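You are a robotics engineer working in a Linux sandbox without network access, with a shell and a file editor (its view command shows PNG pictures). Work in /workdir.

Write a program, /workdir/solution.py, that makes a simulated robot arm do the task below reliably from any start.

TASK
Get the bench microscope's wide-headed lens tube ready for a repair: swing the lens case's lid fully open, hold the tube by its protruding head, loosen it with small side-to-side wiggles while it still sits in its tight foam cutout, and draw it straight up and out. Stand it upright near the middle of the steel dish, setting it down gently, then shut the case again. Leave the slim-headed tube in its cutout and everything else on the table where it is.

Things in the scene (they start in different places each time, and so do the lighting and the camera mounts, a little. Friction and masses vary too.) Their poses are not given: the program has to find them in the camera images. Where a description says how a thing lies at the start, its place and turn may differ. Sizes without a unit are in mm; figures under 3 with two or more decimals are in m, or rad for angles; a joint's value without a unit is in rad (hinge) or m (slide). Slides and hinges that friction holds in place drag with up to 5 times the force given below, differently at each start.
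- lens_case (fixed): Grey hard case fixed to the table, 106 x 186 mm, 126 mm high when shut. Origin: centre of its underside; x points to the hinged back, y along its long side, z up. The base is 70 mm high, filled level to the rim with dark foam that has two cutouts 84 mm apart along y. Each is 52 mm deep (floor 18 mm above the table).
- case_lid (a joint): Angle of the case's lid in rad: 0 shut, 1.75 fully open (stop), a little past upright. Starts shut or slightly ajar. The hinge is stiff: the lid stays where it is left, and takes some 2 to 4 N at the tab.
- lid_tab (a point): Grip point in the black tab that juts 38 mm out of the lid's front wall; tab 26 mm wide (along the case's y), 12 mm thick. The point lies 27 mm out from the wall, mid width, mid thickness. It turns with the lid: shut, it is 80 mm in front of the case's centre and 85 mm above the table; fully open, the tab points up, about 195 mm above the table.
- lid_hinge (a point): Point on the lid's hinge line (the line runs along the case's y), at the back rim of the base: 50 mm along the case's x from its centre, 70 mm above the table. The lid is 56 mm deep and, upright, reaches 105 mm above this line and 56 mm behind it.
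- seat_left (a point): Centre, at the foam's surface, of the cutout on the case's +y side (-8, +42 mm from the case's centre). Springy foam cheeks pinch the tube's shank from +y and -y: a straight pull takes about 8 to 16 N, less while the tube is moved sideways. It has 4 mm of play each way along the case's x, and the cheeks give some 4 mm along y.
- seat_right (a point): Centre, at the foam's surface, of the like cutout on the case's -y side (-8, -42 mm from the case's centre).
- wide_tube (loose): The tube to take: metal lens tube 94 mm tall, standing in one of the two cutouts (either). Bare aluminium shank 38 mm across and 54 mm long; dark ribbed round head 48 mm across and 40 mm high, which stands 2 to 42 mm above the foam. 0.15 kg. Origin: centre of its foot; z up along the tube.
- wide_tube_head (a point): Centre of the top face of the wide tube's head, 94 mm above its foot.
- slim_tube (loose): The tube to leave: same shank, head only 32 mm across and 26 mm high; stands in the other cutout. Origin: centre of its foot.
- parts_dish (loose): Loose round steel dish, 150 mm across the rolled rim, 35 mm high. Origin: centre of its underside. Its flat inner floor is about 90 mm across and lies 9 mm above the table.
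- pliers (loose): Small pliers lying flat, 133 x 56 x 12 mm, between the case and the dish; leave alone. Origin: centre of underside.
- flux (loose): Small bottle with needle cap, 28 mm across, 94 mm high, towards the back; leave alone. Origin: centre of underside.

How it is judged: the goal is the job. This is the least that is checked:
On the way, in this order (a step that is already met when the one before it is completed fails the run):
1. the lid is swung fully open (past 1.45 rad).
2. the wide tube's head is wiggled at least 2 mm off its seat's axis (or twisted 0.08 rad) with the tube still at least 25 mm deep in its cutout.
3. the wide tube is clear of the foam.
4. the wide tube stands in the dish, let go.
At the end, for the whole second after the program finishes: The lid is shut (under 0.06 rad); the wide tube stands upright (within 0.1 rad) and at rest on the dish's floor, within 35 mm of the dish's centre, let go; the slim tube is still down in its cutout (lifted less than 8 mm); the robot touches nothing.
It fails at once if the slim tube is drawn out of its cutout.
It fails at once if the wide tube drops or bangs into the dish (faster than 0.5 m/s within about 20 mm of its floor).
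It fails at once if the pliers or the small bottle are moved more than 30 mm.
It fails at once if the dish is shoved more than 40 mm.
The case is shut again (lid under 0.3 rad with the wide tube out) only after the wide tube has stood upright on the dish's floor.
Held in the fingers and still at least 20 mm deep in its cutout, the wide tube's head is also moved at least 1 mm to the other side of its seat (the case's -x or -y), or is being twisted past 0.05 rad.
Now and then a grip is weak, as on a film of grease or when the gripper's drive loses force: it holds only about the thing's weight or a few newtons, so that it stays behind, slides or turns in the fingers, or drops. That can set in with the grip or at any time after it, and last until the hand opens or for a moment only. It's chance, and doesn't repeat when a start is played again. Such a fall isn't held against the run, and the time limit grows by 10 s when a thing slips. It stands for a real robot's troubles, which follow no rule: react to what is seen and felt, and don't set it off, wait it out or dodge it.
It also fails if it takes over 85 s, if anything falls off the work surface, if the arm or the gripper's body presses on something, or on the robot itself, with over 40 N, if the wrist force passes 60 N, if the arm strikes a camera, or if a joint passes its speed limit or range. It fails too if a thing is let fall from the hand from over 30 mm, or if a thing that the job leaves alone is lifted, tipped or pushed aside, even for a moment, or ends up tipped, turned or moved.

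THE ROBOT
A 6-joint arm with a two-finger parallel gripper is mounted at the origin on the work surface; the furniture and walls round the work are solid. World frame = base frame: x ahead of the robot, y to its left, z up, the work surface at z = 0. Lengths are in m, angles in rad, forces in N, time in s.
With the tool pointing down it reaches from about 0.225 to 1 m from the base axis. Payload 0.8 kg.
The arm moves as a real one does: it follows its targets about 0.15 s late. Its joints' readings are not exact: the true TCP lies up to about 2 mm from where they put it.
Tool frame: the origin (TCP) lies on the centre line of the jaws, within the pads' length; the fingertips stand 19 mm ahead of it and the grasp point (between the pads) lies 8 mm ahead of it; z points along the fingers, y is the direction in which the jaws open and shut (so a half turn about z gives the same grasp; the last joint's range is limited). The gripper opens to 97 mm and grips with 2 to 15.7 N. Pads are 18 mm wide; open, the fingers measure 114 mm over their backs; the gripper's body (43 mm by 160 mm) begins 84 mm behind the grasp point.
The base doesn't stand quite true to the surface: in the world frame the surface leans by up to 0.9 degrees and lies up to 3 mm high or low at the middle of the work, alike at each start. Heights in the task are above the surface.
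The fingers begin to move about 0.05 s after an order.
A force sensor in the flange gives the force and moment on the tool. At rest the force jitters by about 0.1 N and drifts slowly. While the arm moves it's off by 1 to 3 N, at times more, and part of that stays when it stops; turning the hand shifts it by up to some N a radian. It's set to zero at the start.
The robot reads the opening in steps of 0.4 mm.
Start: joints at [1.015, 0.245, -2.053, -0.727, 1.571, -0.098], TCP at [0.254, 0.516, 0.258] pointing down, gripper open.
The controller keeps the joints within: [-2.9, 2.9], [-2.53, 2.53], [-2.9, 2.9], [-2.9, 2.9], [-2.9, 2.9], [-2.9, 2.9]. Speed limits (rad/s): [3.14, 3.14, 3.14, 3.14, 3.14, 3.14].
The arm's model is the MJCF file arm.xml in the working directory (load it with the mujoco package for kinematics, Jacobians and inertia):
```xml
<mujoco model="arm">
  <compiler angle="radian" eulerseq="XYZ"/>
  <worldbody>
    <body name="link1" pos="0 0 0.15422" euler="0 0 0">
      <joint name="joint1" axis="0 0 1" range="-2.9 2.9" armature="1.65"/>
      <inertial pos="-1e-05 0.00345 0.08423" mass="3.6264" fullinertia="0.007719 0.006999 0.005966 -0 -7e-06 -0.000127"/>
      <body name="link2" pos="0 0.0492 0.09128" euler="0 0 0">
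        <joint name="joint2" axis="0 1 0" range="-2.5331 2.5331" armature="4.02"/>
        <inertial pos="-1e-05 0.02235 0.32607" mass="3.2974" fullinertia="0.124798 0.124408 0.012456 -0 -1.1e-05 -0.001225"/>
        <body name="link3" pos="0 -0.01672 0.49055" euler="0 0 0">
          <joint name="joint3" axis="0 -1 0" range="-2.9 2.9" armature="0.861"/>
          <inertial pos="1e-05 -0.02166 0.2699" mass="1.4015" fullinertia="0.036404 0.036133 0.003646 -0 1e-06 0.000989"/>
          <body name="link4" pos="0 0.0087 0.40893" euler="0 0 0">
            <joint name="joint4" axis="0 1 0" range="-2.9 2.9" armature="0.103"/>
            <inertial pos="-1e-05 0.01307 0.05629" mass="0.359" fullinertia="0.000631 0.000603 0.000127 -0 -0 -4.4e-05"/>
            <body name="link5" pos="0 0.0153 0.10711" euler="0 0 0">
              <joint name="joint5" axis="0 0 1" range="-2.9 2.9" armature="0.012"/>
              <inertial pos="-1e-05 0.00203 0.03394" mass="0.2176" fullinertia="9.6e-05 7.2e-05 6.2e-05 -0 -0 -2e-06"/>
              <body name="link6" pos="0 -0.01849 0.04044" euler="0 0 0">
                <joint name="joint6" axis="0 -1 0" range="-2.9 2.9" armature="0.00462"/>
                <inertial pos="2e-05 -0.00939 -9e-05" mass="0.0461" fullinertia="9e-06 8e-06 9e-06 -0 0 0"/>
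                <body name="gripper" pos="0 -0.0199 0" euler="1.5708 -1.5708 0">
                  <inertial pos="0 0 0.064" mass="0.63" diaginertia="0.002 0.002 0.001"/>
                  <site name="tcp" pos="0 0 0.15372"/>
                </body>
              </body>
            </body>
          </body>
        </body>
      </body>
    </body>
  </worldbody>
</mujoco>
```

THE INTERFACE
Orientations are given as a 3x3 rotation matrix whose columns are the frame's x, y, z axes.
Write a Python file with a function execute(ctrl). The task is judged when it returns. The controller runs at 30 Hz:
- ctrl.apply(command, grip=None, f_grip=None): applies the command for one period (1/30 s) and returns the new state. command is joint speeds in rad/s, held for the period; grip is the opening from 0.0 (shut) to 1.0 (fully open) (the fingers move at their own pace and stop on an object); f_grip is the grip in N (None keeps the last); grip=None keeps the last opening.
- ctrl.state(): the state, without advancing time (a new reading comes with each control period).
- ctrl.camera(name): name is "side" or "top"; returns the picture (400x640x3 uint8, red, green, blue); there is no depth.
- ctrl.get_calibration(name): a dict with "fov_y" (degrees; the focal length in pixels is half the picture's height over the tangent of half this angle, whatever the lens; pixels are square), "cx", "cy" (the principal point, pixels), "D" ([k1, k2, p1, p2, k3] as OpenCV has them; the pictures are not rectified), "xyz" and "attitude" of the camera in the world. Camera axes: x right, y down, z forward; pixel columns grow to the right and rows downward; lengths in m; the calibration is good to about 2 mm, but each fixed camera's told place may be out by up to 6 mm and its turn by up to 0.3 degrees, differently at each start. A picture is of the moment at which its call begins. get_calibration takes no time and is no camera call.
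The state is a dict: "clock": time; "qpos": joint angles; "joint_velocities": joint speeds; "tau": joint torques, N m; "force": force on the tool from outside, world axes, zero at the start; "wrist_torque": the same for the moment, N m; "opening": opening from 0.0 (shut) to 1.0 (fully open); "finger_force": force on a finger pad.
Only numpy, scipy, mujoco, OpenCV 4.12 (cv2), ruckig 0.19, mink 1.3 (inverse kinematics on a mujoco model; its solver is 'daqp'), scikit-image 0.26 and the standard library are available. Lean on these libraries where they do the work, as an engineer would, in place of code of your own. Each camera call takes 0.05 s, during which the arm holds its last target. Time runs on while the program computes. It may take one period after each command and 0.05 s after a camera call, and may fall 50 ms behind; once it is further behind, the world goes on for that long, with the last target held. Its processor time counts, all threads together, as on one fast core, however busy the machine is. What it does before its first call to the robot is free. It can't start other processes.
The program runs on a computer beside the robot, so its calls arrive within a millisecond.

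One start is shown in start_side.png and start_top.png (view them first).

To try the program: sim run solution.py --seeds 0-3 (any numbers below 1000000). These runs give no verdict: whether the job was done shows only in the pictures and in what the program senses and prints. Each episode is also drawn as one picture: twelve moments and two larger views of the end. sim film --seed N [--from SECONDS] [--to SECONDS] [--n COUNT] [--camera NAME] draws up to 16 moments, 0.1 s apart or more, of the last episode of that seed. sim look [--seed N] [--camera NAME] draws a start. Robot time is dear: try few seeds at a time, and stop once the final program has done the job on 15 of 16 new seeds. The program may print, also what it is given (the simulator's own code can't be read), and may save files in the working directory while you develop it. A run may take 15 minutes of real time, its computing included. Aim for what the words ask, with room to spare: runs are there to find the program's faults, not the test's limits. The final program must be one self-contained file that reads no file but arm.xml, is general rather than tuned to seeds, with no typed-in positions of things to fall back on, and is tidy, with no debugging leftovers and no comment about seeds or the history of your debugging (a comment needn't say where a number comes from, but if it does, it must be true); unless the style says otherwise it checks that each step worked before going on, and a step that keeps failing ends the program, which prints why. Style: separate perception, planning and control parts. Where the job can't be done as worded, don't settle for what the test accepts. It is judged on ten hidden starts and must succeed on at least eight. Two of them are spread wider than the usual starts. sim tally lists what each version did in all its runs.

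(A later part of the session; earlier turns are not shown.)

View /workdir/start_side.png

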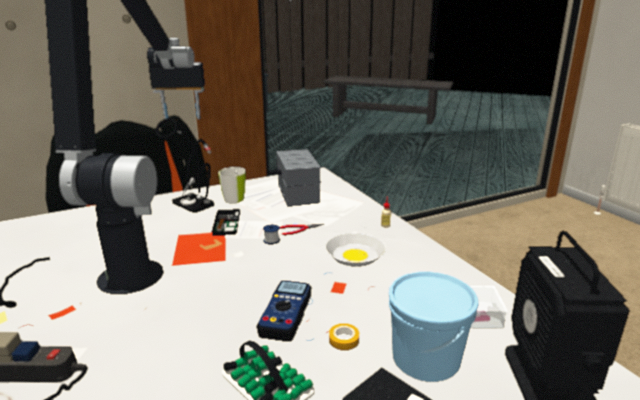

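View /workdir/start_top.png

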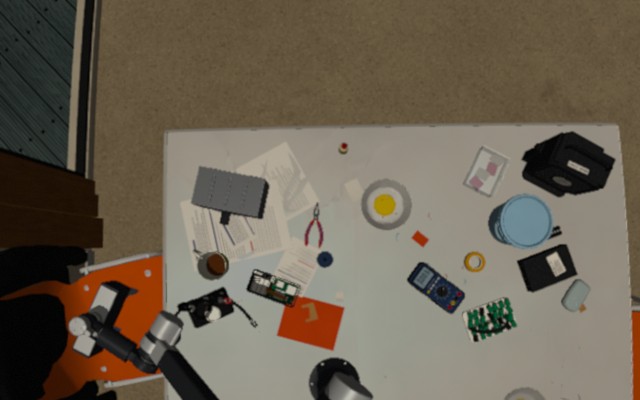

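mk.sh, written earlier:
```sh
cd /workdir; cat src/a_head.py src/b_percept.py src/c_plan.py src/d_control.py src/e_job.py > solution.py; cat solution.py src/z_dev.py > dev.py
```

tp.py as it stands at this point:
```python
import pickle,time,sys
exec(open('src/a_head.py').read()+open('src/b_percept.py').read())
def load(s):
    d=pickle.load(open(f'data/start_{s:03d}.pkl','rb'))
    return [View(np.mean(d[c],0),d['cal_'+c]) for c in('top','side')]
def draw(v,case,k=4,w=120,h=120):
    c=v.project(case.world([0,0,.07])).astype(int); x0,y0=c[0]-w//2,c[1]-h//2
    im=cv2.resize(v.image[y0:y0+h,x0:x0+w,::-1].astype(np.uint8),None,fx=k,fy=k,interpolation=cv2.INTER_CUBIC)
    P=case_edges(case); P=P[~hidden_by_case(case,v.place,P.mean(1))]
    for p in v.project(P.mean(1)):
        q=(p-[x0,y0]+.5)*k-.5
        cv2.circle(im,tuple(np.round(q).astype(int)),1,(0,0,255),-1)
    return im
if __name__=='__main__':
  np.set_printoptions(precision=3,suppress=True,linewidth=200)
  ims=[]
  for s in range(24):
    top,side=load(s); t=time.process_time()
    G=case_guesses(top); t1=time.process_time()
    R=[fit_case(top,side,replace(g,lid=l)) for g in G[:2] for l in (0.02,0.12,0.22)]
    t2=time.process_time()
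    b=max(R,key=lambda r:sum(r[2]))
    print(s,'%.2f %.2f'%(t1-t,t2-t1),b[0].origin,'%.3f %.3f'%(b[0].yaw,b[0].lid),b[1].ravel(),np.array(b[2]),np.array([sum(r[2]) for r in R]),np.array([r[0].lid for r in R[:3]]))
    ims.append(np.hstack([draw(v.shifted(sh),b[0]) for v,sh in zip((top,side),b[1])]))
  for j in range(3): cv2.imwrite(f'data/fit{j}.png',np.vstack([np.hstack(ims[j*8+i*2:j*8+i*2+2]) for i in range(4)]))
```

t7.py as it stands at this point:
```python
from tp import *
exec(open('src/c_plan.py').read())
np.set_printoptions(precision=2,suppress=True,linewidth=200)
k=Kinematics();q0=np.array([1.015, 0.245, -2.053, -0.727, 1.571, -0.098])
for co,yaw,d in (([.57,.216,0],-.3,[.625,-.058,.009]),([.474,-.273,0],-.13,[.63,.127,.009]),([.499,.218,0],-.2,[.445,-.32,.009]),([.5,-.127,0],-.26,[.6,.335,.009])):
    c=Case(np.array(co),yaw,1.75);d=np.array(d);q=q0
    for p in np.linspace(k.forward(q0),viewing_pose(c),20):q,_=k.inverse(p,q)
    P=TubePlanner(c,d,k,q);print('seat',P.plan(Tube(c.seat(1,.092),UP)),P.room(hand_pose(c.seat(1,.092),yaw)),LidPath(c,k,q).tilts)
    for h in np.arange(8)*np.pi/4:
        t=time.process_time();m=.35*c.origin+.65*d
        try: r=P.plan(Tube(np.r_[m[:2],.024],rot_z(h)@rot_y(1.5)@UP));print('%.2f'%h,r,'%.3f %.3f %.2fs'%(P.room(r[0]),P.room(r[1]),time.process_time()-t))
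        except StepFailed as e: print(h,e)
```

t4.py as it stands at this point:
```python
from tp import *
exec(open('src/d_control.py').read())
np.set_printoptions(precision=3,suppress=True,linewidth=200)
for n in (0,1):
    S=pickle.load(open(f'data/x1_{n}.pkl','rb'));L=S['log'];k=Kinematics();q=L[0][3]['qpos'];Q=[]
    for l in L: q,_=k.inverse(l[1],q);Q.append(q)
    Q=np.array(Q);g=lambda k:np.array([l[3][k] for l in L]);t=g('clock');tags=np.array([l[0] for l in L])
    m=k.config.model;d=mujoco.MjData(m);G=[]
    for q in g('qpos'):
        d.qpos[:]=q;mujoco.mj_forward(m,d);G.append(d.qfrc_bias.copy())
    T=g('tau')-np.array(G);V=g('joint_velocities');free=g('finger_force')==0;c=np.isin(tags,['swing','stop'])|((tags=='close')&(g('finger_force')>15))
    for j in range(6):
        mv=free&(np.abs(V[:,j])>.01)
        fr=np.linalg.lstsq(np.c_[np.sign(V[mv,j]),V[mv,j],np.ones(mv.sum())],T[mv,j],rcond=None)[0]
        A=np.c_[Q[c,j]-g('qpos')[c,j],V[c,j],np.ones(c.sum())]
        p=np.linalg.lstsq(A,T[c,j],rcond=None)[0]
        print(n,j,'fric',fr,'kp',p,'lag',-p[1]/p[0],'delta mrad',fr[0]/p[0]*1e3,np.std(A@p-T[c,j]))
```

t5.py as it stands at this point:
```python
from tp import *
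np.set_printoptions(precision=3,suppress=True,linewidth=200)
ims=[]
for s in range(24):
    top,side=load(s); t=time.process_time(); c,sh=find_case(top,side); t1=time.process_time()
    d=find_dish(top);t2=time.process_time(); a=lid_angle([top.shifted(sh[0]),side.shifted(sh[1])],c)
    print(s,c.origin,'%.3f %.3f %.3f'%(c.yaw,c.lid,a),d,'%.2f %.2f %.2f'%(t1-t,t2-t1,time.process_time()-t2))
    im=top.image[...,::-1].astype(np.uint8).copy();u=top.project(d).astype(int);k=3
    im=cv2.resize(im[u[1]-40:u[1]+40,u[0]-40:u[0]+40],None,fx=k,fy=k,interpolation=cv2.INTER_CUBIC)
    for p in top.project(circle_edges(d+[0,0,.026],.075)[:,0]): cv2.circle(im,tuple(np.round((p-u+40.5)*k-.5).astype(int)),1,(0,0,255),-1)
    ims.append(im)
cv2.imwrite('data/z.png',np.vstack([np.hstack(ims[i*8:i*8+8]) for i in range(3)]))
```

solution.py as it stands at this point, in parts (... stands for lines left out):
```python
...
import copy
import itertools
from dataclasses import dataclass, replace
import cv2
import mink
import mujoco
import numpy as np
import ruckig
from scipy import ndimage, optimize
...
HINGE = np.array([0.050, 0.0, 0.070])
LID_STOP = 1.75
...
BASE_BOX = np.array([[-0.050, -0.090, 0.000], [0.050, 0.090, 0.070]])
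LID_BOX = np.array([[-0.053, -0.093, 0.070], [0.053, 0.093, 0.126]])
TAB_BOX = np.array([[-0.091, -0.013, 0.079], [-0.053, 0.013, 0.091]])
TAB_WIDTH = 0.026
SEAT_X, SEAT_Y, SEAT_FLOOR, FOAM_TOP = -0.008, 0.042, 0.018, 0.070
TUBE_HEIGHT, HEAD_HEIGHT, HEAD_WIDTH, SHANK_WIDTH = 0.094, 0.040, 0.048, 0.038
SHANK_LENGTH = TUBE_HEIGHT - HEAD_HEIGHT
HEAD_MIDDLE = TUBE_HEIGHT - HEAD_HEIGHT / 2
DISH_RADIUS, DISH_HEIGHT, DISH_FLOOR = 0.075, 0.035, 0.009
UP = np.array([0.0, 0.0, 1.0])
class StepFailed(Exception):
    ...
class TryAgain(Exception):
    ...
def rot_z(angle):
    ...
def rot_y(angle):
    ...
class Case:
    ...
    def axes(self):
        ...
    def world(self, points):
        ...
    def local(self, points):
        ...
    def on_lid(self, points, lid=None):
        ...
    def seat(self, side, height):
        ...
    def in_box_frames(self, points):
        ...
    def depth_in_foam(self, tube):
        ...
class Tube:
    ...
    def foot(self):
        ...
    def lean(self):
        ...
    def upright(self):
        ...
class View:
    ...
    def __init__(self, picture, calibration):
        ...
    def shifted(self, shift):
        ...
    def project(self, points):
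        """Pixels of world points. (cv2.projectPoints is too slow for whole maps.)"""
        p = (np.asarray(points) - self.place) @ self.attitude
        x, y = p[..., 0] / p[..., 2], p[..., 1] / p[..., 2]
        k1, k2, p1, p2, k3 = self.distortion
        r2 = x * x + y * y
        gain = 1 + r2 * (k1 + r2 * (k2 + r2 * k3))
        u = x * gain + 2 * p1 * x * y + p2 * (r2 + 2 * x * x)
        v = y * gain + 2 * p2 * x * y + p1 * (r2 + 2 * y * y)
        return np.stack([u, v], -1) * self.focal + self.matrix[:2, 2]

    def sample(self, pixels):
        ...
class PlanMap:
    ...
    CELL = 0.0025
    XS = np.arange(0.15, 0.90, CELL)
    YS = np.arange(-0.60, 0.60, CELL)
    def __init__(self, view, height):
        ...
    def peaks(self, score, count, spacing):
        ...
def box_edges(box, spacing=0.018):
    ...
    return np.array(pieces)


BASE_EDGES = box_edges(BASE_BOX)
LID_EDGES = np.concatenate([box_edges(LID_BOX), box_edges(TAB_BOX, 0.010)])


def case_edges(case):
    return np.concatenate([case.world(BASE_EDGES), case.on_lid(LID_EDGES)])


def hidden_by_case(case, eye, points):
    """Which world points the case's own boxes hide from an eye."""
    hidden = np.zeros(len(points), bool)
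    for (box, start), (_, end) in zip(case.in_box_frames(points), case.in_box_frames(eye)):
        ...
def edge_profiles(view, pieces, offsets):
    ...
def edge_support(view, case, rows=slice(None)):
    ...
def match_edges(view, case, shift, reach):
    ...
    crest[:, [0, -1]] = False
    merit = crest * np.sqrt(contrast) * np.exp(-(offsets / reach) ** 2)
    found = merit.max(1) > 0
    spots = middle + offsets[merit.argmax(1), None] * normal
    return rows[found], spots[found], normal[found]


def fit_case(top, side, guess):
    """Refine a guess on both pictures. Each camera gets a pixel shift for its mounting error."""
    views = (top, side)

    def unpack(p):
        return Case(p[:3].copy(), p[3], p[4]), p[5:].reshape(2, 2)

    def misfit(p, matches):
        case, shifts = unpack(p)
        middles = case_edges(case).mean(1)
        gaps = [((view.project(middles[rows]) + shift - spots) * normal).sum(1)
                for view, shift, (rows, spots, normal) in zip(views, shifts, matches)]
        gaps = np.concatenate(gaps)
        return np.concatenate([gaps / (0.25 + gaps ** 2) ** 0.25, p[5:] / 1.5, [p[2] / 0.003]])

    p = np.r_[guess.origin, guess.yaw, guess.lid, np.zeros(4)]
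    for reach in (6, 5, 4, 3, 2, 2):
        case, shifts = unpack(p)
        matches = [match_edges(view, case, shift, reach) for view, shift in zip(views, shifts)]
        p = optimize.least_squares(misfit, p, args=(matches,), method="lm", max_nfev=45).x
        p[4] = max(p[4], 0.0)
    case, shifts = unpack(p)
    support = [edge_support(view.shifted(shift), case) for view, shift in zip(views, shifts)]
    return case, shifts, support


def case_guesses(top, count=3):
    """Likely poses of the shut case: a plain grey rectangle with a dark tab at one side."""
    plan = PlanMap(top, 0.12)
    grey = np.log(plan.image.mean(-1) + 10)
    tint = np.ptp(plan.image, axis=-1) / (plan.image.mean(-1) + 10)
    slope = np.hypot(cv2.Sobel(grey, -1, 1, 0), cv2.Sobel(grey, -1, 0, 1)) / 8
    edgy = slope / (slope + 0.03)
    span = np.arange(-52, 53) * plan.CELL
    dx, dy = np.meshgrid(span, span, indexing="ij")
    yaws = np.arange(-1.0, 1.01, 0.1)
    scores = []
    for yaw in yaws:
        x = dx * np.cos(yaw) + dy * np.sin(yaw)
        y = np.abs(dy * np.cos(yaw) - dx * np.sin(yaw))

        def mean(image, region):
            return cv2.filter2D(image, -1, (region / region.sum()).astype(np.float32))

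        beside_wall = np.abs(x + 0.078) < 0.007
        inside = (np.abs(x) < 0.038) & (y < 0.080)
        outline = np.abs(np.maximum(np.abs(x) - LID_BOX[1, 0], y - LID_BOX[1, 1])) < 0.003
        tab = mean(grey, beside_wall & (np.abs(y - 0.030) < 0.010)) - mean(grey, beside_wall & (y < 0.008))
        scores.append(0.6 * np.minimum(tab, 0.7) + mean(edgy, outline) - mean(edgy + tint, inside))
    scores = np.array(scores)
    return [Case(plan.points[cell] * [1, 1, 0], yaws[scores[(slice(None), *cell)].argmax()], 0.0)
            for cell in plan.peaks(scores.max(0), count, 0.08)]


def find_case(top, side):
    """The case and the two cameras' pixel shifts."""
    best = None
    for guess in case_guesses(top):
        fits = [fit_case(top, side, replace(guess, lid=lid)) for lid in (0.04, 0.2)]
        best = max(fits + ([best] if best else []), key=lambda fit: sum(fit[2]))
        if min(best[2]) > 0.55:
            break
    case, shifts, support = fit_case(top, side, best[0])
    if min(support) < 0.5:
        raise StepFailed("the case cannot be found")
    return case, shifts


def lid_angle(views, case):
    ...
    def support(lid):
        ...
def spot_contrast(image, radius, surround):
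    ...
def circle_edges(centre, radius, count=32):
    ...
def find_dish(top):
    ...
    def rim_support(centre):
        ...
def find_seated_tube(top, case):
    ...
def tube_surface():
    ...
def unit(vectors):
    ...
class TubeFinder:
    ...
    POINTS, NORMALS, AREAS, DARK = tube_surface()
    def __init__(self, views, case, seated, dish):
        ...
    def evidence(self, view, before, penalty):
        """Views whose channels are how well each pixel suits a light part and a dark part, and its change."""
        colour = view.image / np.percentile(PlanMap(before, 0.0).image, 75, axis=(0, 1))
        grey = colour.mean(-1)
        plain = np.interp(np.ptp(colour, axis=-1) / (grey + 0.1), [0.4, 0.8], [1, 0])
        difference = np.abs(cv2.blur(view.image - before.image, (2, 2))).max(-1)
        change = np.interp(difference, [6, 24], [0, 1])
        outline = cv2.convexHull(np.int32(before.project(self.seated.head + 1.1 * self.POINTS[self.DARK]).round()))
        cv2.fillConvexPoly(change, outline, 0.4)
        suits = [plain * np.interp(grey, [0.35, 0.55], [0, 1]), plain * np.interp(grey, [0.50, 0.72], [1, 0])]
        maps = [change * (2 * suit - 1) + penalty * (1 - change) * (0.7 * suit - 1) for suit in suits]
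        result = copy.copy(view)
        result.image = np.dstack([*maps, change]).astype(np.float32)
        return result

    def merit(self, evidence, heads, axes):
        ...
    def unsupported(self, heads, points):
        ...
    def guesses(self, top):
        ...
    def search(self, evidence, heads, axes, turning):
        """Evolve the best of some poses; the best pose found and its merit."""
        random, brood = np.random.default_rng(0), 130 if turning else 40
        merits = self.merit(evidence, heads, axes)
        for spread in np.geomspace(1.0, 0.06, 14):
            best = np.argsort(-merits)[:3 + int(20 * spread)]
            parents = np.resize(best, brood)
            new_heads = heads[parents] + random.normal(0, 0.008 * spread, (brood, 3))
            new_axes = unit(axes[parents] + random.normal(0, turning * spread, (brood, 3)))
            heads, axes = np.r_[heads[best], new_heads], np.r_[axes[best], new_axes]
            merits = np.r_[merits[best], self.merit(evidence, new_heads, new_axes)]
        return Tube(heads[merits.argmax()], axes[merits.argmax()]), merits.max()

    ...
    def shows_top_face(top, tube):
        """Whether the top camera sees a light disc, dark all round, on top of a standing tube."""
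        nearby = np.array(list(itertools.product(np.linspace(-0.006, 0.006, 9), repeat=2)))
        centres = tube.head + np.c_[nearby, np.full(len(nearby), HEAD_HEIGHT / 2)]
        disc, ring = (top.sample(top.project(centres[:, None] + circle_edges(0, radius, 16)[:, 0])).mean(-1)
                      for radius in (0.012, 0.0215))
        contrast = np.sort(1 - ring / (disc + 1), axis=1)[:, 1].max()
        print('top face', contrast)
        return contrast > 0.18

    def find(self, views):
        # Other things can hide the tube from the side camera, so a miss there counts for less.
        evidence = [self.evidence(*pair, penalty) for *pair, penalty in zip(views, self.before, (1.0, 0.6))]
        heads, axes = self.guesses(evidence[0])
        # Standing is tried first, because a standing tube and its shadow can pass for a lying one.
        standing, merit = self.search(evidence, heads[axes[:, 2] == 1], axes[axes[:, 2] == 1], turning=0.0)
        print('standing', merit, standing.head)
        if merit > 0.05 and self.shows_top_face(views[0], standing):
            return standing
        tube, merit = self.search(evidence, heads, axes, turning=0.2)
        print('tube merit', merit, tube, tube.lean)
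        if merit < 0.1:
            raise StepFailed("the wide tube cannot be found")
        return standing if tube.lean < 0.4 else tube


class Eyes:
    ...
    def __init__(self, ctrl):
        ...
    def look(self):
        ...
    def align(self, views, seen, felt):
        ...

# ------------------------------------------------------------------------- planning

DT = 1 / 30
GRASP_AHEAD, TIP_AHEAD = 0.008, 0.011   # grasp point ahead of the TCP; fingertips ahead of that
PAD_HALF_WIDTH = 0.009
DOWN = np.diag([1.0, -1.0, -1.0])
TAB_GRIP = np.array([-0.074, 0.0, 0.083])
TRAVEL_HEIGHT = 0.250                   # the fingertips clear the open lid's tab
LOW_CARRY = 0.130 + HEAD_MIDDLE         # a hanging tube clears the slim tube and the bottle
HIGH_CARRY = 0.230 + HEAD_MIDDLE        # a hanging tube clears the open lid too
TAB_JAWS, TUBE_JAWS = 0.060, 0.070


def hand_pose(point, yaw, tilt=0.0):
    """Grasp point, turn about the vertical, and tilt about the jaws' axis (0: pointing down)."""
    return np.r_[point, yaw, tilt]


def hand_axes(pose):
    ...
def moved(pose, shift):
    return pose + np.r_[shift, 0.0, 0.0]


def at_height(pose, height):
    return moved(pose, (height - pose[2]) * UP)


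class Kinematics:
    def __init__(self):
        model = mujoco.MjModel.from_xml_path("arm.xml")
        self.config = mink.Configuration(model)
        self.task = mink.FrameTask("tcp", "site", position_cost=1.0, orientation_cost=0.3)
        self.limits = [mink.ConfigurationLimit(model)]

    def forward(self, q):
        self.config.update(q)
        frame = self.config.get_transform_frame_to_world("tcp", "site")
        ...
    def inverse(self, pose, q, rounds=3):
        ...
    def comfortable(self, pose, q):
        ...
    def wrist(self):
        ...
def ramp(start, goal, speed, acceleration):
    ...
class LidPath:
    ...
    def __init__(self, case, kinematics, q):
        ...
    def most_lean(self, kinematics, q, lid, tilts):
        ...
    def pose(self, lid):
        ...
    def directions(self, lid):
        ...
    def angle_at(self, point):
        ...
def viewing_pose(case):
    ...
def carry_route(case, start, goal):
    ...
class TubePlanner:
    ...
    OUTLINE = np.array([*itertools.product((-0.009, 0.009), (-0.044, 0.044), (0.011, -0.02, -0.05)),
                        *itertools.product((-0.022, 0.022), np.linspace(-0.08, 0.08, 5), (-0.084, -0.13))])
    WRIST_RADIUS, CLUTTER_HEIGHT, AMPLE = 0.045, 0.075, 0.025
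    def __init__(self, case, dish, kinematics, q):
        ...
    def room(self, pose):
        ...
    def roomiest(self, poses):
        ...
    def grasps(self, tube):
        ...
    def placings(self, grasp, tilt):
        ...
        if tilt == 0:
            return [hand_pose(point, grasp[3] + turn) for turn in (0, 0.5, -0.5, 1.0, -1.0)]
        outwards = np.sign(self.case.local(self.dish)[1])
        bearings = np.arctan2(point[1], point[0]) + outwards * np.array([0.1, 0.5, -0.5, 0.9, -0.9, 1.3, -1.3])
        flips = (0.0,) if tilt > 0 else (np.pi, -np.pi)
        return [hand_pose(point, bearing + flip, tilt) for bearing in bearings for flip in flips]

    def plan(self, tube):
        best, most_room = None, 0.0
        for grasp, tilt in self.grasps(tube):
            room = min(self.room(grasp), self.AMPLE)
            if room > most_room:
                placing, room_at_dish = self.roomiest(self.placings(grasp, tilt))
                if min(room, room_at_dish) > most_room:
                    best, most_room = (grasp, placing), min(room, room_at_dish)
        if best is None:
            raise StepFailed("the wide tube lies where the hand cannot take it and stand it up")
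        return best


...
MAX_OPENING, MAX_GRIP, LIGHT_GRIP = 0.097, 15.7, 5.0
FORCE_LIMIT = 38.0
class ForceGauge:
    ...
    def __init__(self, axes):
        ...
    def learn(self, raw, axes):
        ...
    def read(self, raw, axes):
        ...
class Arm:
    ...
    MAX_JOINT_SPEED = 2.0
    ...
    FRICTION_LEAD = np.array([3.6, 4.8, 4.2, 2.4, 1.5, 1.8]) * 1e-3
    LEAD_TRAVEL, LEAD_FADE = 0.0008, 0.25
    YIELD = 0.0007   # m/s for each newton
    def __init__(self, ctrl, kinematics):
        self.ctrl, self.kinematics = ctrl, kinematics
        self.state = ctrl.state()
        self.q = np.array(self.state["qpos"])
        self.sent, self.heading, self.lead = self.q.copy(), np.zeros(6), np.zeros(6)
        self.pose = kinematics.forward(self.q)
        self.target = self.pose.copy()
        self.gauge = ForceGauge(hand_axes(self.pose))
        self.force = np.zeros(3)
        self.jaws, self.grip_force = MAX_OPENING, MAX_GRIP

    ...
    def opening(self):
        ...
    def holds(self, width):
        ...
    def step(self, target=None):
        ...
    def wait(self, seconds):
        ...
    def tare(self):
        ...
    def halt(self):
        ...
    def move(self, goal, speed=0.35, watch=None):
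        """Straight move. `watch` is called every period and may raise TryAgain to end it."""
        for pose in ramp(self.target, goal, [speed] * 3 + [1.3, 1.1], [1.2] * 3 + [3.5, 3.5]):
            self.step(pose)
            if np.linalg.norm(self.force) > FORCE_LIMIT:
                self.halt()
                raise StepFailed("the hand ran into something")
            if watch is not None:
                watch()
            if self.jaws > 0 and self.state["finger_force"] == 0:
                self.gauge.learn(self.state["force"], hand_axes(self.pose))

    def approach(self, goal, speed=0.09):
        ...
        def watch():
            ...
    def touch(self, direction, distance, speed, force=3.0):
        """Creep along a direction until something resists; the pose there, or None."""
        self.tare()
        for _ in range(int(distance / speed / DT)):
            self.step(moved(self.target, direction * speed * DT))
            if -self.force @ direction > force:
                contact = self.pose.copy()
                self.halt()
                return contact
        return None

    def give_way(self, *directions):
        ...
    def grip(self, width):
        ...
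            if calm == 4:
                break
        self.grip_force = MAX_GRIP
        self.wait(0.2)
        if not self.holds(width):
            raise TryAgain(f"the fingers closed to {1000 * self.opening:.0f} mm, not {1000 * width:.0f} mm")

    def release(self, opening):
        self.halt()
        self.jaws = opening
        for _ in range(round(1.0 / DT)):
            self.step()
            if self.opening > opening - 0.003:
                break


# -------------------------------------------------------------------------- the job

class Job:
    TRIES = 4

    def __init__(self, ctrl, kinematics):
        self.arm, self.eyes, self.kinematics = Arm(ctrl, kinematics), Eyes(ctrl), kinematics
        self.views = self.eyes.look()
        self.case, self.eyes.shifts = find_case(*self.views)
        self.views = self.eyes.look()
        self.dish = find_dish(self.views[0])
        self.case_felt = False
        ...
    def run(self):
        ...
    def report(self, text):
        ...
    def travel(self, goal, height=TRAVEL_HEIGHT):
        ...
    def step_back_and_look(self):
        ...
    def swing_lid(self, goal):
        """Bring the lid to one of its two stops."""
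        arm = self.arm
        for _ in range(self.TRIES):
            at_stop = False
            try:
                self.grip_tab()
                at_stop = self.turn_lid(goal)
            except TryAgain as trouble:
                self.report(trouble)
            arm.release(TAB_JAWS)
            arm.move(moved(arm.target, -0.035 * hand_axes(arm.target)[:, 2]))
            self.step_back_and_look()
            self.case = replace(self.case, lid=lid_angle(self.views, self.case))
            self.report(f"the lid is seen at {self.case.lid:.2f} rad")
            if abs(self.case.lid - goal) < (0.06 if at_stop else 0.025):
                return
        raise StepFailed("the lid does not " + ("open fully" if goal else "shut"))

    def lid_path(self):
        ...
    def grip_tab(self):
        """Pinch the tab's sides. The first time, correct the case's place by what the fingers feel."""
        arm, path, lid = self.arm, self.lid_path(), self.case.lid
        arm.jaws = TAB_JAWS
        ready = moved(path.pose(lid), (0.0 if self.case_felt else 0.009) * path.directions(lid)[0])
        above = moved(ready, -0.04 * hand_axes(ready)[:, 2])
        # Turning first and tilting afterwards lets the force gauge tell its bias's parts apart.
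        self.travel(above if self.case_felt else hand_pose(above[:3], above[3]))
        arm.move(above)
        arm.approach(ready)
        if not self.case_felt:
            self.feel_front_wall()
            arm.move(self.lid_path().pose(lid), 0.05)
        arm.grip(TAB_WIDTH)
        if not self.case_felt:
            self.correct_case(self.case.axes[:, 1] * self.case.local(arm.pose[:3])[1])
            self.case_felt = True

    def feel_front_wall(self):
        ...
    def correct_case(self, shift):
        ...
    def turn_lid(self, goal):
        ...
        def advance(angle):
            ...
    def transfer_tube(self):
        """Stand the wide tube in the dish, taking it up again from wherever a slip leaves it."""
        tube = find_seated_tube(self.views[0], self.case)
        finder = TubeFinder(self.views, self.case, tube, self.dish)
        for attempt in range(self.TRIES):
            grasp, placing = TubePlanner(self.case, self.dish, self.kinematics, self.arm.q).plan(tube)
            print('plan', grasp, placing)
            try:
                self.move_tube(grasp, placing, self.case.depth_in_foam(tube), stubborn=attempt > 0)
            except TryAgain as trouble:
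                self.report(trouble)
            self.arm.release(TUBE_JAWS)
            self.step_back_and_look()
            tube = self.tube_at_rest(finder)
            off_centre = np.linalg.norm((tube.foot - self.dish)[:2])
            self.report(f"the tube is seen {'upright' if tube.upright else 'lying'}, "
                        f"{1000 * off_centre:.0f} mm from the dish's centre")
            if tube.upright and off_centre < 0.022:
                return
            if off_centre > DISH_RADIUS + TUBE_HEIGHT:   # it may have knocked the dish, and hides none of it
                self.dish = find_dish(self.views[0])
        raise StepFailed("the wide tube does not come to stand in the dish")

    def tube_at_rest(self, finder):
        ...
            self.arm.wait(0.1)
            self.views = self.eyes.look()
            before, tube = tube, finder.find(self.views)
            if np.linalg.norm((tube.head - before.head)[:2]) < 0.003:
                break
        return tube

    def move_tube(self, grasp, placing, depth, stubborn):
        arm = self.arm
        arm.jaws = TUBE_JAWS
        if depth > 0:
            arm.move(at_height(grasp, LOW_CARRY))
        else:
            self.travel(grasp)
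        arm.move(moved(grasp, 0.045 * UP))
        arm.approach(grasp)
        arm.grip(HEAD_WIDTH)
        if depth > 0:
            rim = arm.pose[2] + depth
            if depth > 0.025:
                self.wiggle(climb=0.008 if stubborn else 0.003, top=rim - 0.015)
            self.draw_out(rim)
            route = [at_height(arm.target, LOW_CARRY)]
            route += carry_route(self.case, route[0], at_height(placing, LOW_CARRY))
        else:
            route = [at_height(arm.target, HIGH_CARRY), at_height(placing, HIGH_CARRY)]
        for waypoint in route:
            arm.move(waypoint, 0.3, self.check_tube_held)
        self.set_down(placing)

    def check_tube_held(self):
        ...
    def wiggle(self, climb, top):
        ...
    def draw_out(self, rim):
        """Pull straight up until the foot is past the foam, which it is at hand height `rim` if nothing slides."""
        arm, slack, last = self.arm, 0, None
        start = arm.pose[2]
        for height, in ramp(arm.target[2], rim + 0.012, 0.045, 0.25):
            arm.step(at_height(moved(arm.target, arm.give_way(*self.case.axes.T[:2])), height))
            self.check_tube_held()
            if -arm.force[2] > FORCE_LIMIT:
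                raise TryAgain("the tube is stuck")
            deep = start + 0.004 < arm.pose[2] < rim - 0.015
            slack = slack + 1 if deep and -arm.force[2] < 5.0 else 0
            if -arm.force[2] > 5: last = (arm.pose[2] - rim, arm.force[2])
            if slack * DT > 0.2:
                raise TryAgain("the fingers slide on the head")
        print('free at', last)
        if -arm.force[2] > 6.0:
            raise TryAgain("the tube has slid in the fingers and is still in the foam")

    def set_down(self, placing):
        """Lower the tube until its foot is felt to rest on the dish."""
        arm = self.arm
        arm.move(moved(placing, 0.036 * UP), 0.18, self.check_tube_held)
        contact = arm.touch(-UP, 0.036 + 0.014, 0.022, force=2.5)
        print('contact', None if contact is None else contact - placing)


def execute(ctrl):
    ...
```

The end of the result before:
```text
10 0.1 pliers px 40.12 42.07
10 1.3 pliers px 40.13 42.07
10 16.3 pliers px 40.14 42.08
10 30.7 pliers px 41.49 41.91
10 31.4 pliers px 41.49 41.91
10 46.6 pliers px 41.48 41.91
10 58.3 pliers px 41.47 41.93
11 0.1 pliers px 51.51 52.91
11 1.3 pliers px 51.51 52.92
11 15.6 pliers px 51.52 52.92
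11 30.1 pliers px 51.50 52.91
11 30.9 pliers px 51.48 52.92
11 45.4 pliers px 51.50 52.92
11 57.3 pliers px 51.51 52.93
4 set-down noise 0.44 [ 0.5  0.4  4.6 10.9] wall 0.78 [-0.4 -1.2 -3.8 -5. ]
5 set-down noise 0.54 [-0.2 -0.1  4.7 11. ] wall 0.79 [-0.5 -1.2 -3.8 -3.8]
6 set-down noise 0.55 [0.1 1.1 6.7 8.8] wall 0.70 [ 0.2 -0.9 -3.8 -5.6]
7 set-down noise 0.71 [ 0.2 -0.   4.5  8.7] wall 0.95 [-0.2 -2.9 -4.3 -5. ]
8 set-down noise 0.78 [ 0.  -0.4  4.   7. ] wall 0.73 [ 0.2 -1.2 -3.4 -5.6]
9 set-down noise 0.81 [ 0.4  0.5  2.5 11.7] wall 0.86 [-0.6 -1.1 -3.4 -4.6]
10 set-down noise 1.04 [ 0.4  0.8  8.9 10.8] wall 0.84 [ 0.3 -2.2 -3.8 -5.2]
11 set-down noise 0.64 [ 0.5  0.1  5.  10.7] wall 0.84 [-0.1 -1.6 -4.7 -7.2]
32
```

```bash
cd /workdir; python - <<'E'
import re
def edit(fn,f):
    s=open(fn).read(); s=f(s); open(fn,'w').write(s)
def rep(s,a,b):
    assert a in s,a
    return s.replace(a,b)
strip=lambda s: re.sub(r"^\s*(if .*: last = .*|print\((?:'|self\.case|\)).*)\n","",s,flags=re.M)
def b(s):
    s=re.sub(r"^ *print\('.*\n","",s,flags=re.M)
    s=rep(s,'''    if min(support) < 0.5:
''','''    if support[0] < 0.55 or sum(support) < 1.15:
''')
    s=rep(s,'''        contrast = np.sort(1 - ring / (disc + 1), axis=1)[:, 1].max()
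        return contrast > 0.18''','''        return np.sort(1 - ring / (disc + 1), axis=1)[:, 1].max() > 0.18''')
    s=rep(s,'''        """Views whose channels are how well each pixel suits a light part and a dark part, and its change."""''','''        """A view whose channels are each pixel's evidence for a light part, for a dark part, and of change.
        `penalty` weighs unchanged pixels against the tube; where it first sat, change says little."""''')
    s=rep(s,'''def case_guesses(top, count=3):''','''def case_guesses(top, count=4):''')
    s=rep(s,'''        """Evolve the best of some poses; the best pose found and its merit."""''','''        """Evolve the best of some poses, their axes by steps of `turning`; the best found and its merit."""''')
    s=rep(s,'''        """Pixels of world points. (cv2.projectPoints is too slow for whole maps.)"""''','''        """Pixels of an array of world points of any shape."""''')
    s=rep(s,'''    def find(self, views):
''','''    def find(self, views):
        """The tube's pose in a pair of pictures (top, side)."""
''')
    s=rep(s,'''def case_edges(case):
''','''def case_edges(case):
    """World end points of the edge pieces: the base's, then the lid's."""
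''')
    s=rep(s,'''def fit_case(top, side, guess):
    """Refine a guess on both pictures. Each camera gets a pixel shift for its mounting error."""''','''def fit_case(top, side, guess):
    """Refine a guess on both pictures, each camera with a pixel shift for its mounting error.
    Returns the case, the shifts and each picture's support."""''')
    return s
edit('src/b_percept.py',b)
def c(s):
    s=rep(s,"TAB_JAWS, TUBE_JAWS = 0.060, 0.070\n","OPEN_JAWS = 0.070                       # opening with which the tab and the head are approached\n")
    s=rep(s,"class Kinematics:\n",'class Kinematics:\n    """Between joint angles and hand poses."""\n\n')
    s=rep(s,"TAB_GRIP = np.array([-0.074, 0.0, 0.083])\n","TAB_GRIP = np.array([-0.074, 0.0, 0.083])   # in the case's frame, with the lid shut\n")
    s=rep(s,'''    def plan(self, tube):
''','''    def plan(self, tube):
        """The grasp and the placing that leave the most room."""
''')
    return s
edit('src/c_plan.py',c)
def d(s):
    s=rep(s,'''                self.halt()
                return contact
''','''                self.halt()
                self.wait(0.1)
                if -self.force @ direction > force / 2:
                    return contact
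''')
    s=rep(s,'''    def release(self, opening):
        self.halt()
        self.jaws = opening
''','''    def release(self):
        """Stop pushing and open the fingers."""
        self.halt()
        self.jaws = OPEN_JAWS
''')
    s=rep(s,"if self.opening > opening - 0.003:\n                break\n","if self.opening > OPEN_JAWS - 0.003:\n                return\n        raise StepFailed(\"the fingers do not open\")\n")
    s=rep(s,"self.jaws, self.grip_force = MAX_OPENING, MAX_GRIP","self.jaws, self.grip_force = OPEN_JAWS, MAX_GRIP")
    return s
edit('src/d_control.py',d)
def e(s):
    s=re.sub(r"^ *print\((?:'|self\.case|\)).*\n","",s,flags=re.M)
    s=rep(s,"            if -arm.force[2] > 5: last = (arm.pose[2] - rim, arm.force[2])\n","")
    s=rep(s,"arm, slack, last = self.arm, 0, None\n        start = arm.pose[2]\n","arm, start, slack = self.arm, self.arm.pose[2], 0\n")
    s=s.replace("release(TAB_JAWS)","release()").replace("release(TUBE_JAWS)","release()").replace("        arm.jaws = TAB_JAWS\n","").replace("        arm.jaws = TUBE_JAWS\n","")
    s=rep(s,'''        if -arm.force[2] > 6.0:
''','''        if -arm.force[2] > 6.0:
            arm.move(moved(arm.target, -0.025 * UP), 0.045)   # back in, so that it stands when let go
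''')
    s=rep(s,'''        contact = arm.touch(-UP, 0.036 + 0.014, 0.022, force=2.5)
''','''        if arm.touch(-UP, 0.036 + 0.014, 0.017, force=2.5) is None:
            raise TryAgain("the dish's floor was not felt")
''')
    s=rep(s,"class Job:\n    TRIES = 4\n",'class Job:\n    """The steps in order. Each is checked, and tried again from a fresh look if it went wrong."""\n    TRIES = 4\n')
    s=rep(s,'''    def move_tube(self, grasp, placing, depth, stubborn):
''','''    def move_tube(self, grasp, placing, depth, stubborn):
        """One attempt, for a tube `depth` deep in its cutout; a stubborn one is wiggled most of the way out."""
''')
    return s
edit('src/e_job.py',e)
E
sh mk.sh; grep -n "print" solution.py; python -m pyflakes solution.py 2>/dev/null; sed -i 's/for s in range(24)/for s in range(24,56)/; s/ims\[i\*8:i\*8+8\]) for i in range(3)/ims[i*8:i*8+8]) for i in range(4)/' t5.py
python - <<'E'
s=open('/workdir/t5.py').read()
s=s.replace("    ims.append(im)","    ims.append(np.vstack([im[::1],draw(top.shifted(sh[0]),c,2),draw(side.shifted(sh[1]),c,2)]))").replace("print(s,","print(s,np.array([edge_support(v.shifted(x),c) for v,x in zip((top,side),sh)]),")
s=s.replace("np.vstack([np.hstack(ims[i*8:i*8+8]) for i in range(4)])","cv2.resize(np.vstack([np.hstack(ims[i*11:i*11+11]+[ims[0]*0]*(i==2)) for i in range(3)]),None,fx=.75,fy=.75,interpolation=cv2.INTER_AREA)")
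open('/workdir/t5.py','w').write(s)
E
OMP_NUM_THREADS=1 python t5.py
```

View /workdir/data/z.png

```text
868:        print(f"{self.arm.state['clock']:5.1f} s  {text}")
1078:        print("Stopped:", reason)
24 [0.909 0.748] [ 0.508  0.21  -0.001] -0.125 0.007 0.020 [ 0.638 -0.085  0.009] 0.97 0.03 0.05
25 [0.89  0.734] [ 0.605 -0.075 -0.001] 0.049 0.040 0.045 [0.553 0.295 0.009] 0.90 0.02 0.04
26 [0.895 0.795] [ 0.502  0.115 -0.001] -0.280 0.064 0.070 [ 0.42  -0.123  0.009] 0.88 0.02 0.04
27 [0.895 0.716] [ 0.532 -0.109 -0.   ] 0.220 0.081 0.090 [0.55  0.202 0.009] 0.94 0.02 0.04
28 [0.88  0.764] [ 0.58   0.298 -0.001] -0.231 0.005 0.010 [ 0.548 -0.198  0.009] 0.90 0.02 0.04
29 [0.836 0.747] [ 0.51   0.113 -0.003] 0.133 0.043 0.040 [ 0.49  -0.33   0.009] 0.96 0.02 0.05
30 [0.869 0.773] [ 0.464 -0.277 -0.002] -0.019 0.017 0.015 [0.635 0.247 0.009] 0.92 0.03 0.04
31 [0.885 0.702] [ 0.574  0.284 -0.002] -0.010 0.069 0.070 [ 0.503 -0.223  0.009] 0.90 0.02 0.04
32 [0.797 0.821] [0.632 0.218 0.001] -0.090 0.168 0.150 [ 0.49  -0.248  0.009] 0.93 0.03 0.04
33 [0.882 0.822] [ 0.558 -0.162  0.001] -0.107 0.142 0.155 [0.465 0.227 0.009] 0.97 0.02 0.04
34 [0.858 0.846] [ 0.538 -0.055 -0.   ] 0.000 0.162 0.155 [0.483 0.175 0.009] 0.92 0.03 0.04
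35 [0.893 0.786] [0.472 0.159 0.001] 0.086 0.104 0.100 [ 0.59  -0.165  0.009] 0.93 0.02 0.04
36 [0.89  0.851] [0.493 0.252 0.   ] -0.293 0.150 0.120 [ 0.535 -0.26   0.009] 0.86 0.02 0.05
37 [0.888 0.775] [ 0.534  0.17  -0.   ] 0.066 0.139 0.160 [ 0.508 -0.148  0.009] 0.91 0.02 0.04
38 [0.795 0.682] [ 0.576 -0.073  0.001] 0.122 0.026 0.040 [0.56  0.14  0.009] 0.91 0.02 0.04
39 [0.832 0.646] [ 0.44  -0.264 -0.002] 0.186 0.057 0.055 [0.445 0.23  0.009] 0.86 0.02 0.04
40 [0.881 0.819] [0.493 0.2   0.001] 0.261 0.150 0.155 [ 0.495 -0.298  0.009] 0.92 0.02 0.04
41 [0.856 0.796] [0.644 0.116 0.001] -0.089 0.148 0.165 [ 0.423 -0.165  0.009] 0.93 0.02 0.05
42 [0.927 0.746] [0.549 0.256 0.002] -0.221 0.002 0.000 [ 0.485 -0.228  0.009] 0.87 0.02 0.04
43 [0.865 0.668] [ 0.561 -0.272 -0.001] -0.177 0.030 0.040 [0.613 0.232 0.009] 0.90 0.02 0.04
44 [0.922 0.795] [ 0.505  0.218 -0.001] 0.083 0.022 0.025 [ 0.508 -0.203  0.009] 0.88 0.03 0.04
45 [0.895 0.85 ] [0.479 0.178 0.001] 0.043 0.098 0.105 [ 0.58  -0.245  0.009] 0.90 0.02 0.05
46 [0.839 0.836] [0.538 0.128 0.   ] -0.171 0.177 0.175 [ 0.55  -0.233  0.009] 1.02 0.02 0.04
47 [0.823 0.809] [ 0.59  -0.136 -0.   ] -0.191 0.130 0.135 [0.618 0.085 0.009] 0.89 0.03 0.05
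48 [0.861 0.703] [ 0.636 -0.231 -0.004] 0.142 0.069 0.070 [0.608 0.217 0.009] 1.03 0.02 0.04
49 [0.831 0.734] [0.618 0.221 0.001] -0.200 0.095 0.075 [ 0.545 -0.125  0.009] 0.90 0.02 0.05
50 [0.782 0.819] [ 0.563  0.179 -0.001] 0.289 0.177 0.190 [ 0.553 -0.288  0.009] 0.97 0.02 0.04
51 [0.895 0.726] [0.505 0.187 0.001] 0.237 0.036 0.060 [ 0.573 -0.25   0.009] 0.89 0.03 0.04
52 [0.883 0.858] [ 0.447 -0.218 -0.002] -0.048 0.187 0.195 [0.58  0.082 0.009] 0.92 0.03 0.04
53 [0.852 0.689] [ 0.517 -0.25  -0.003] 0.233 0.069 0.080 [0.473 0.112 0.009] 0.88 0.02 0.04
54 [0.843 0.764] [ 0.553  0.277 -0.   ] -0.218 0.161 0.165 [ 0.475 -0.155  0.009] 0.93 0.02 0.04
55 [0.813 0.776] [ 0.549 -0.241 -0.003] -0.063 0.164 0.175 [0.62  0.105 0.009] 0.89 0.02 0.04
```

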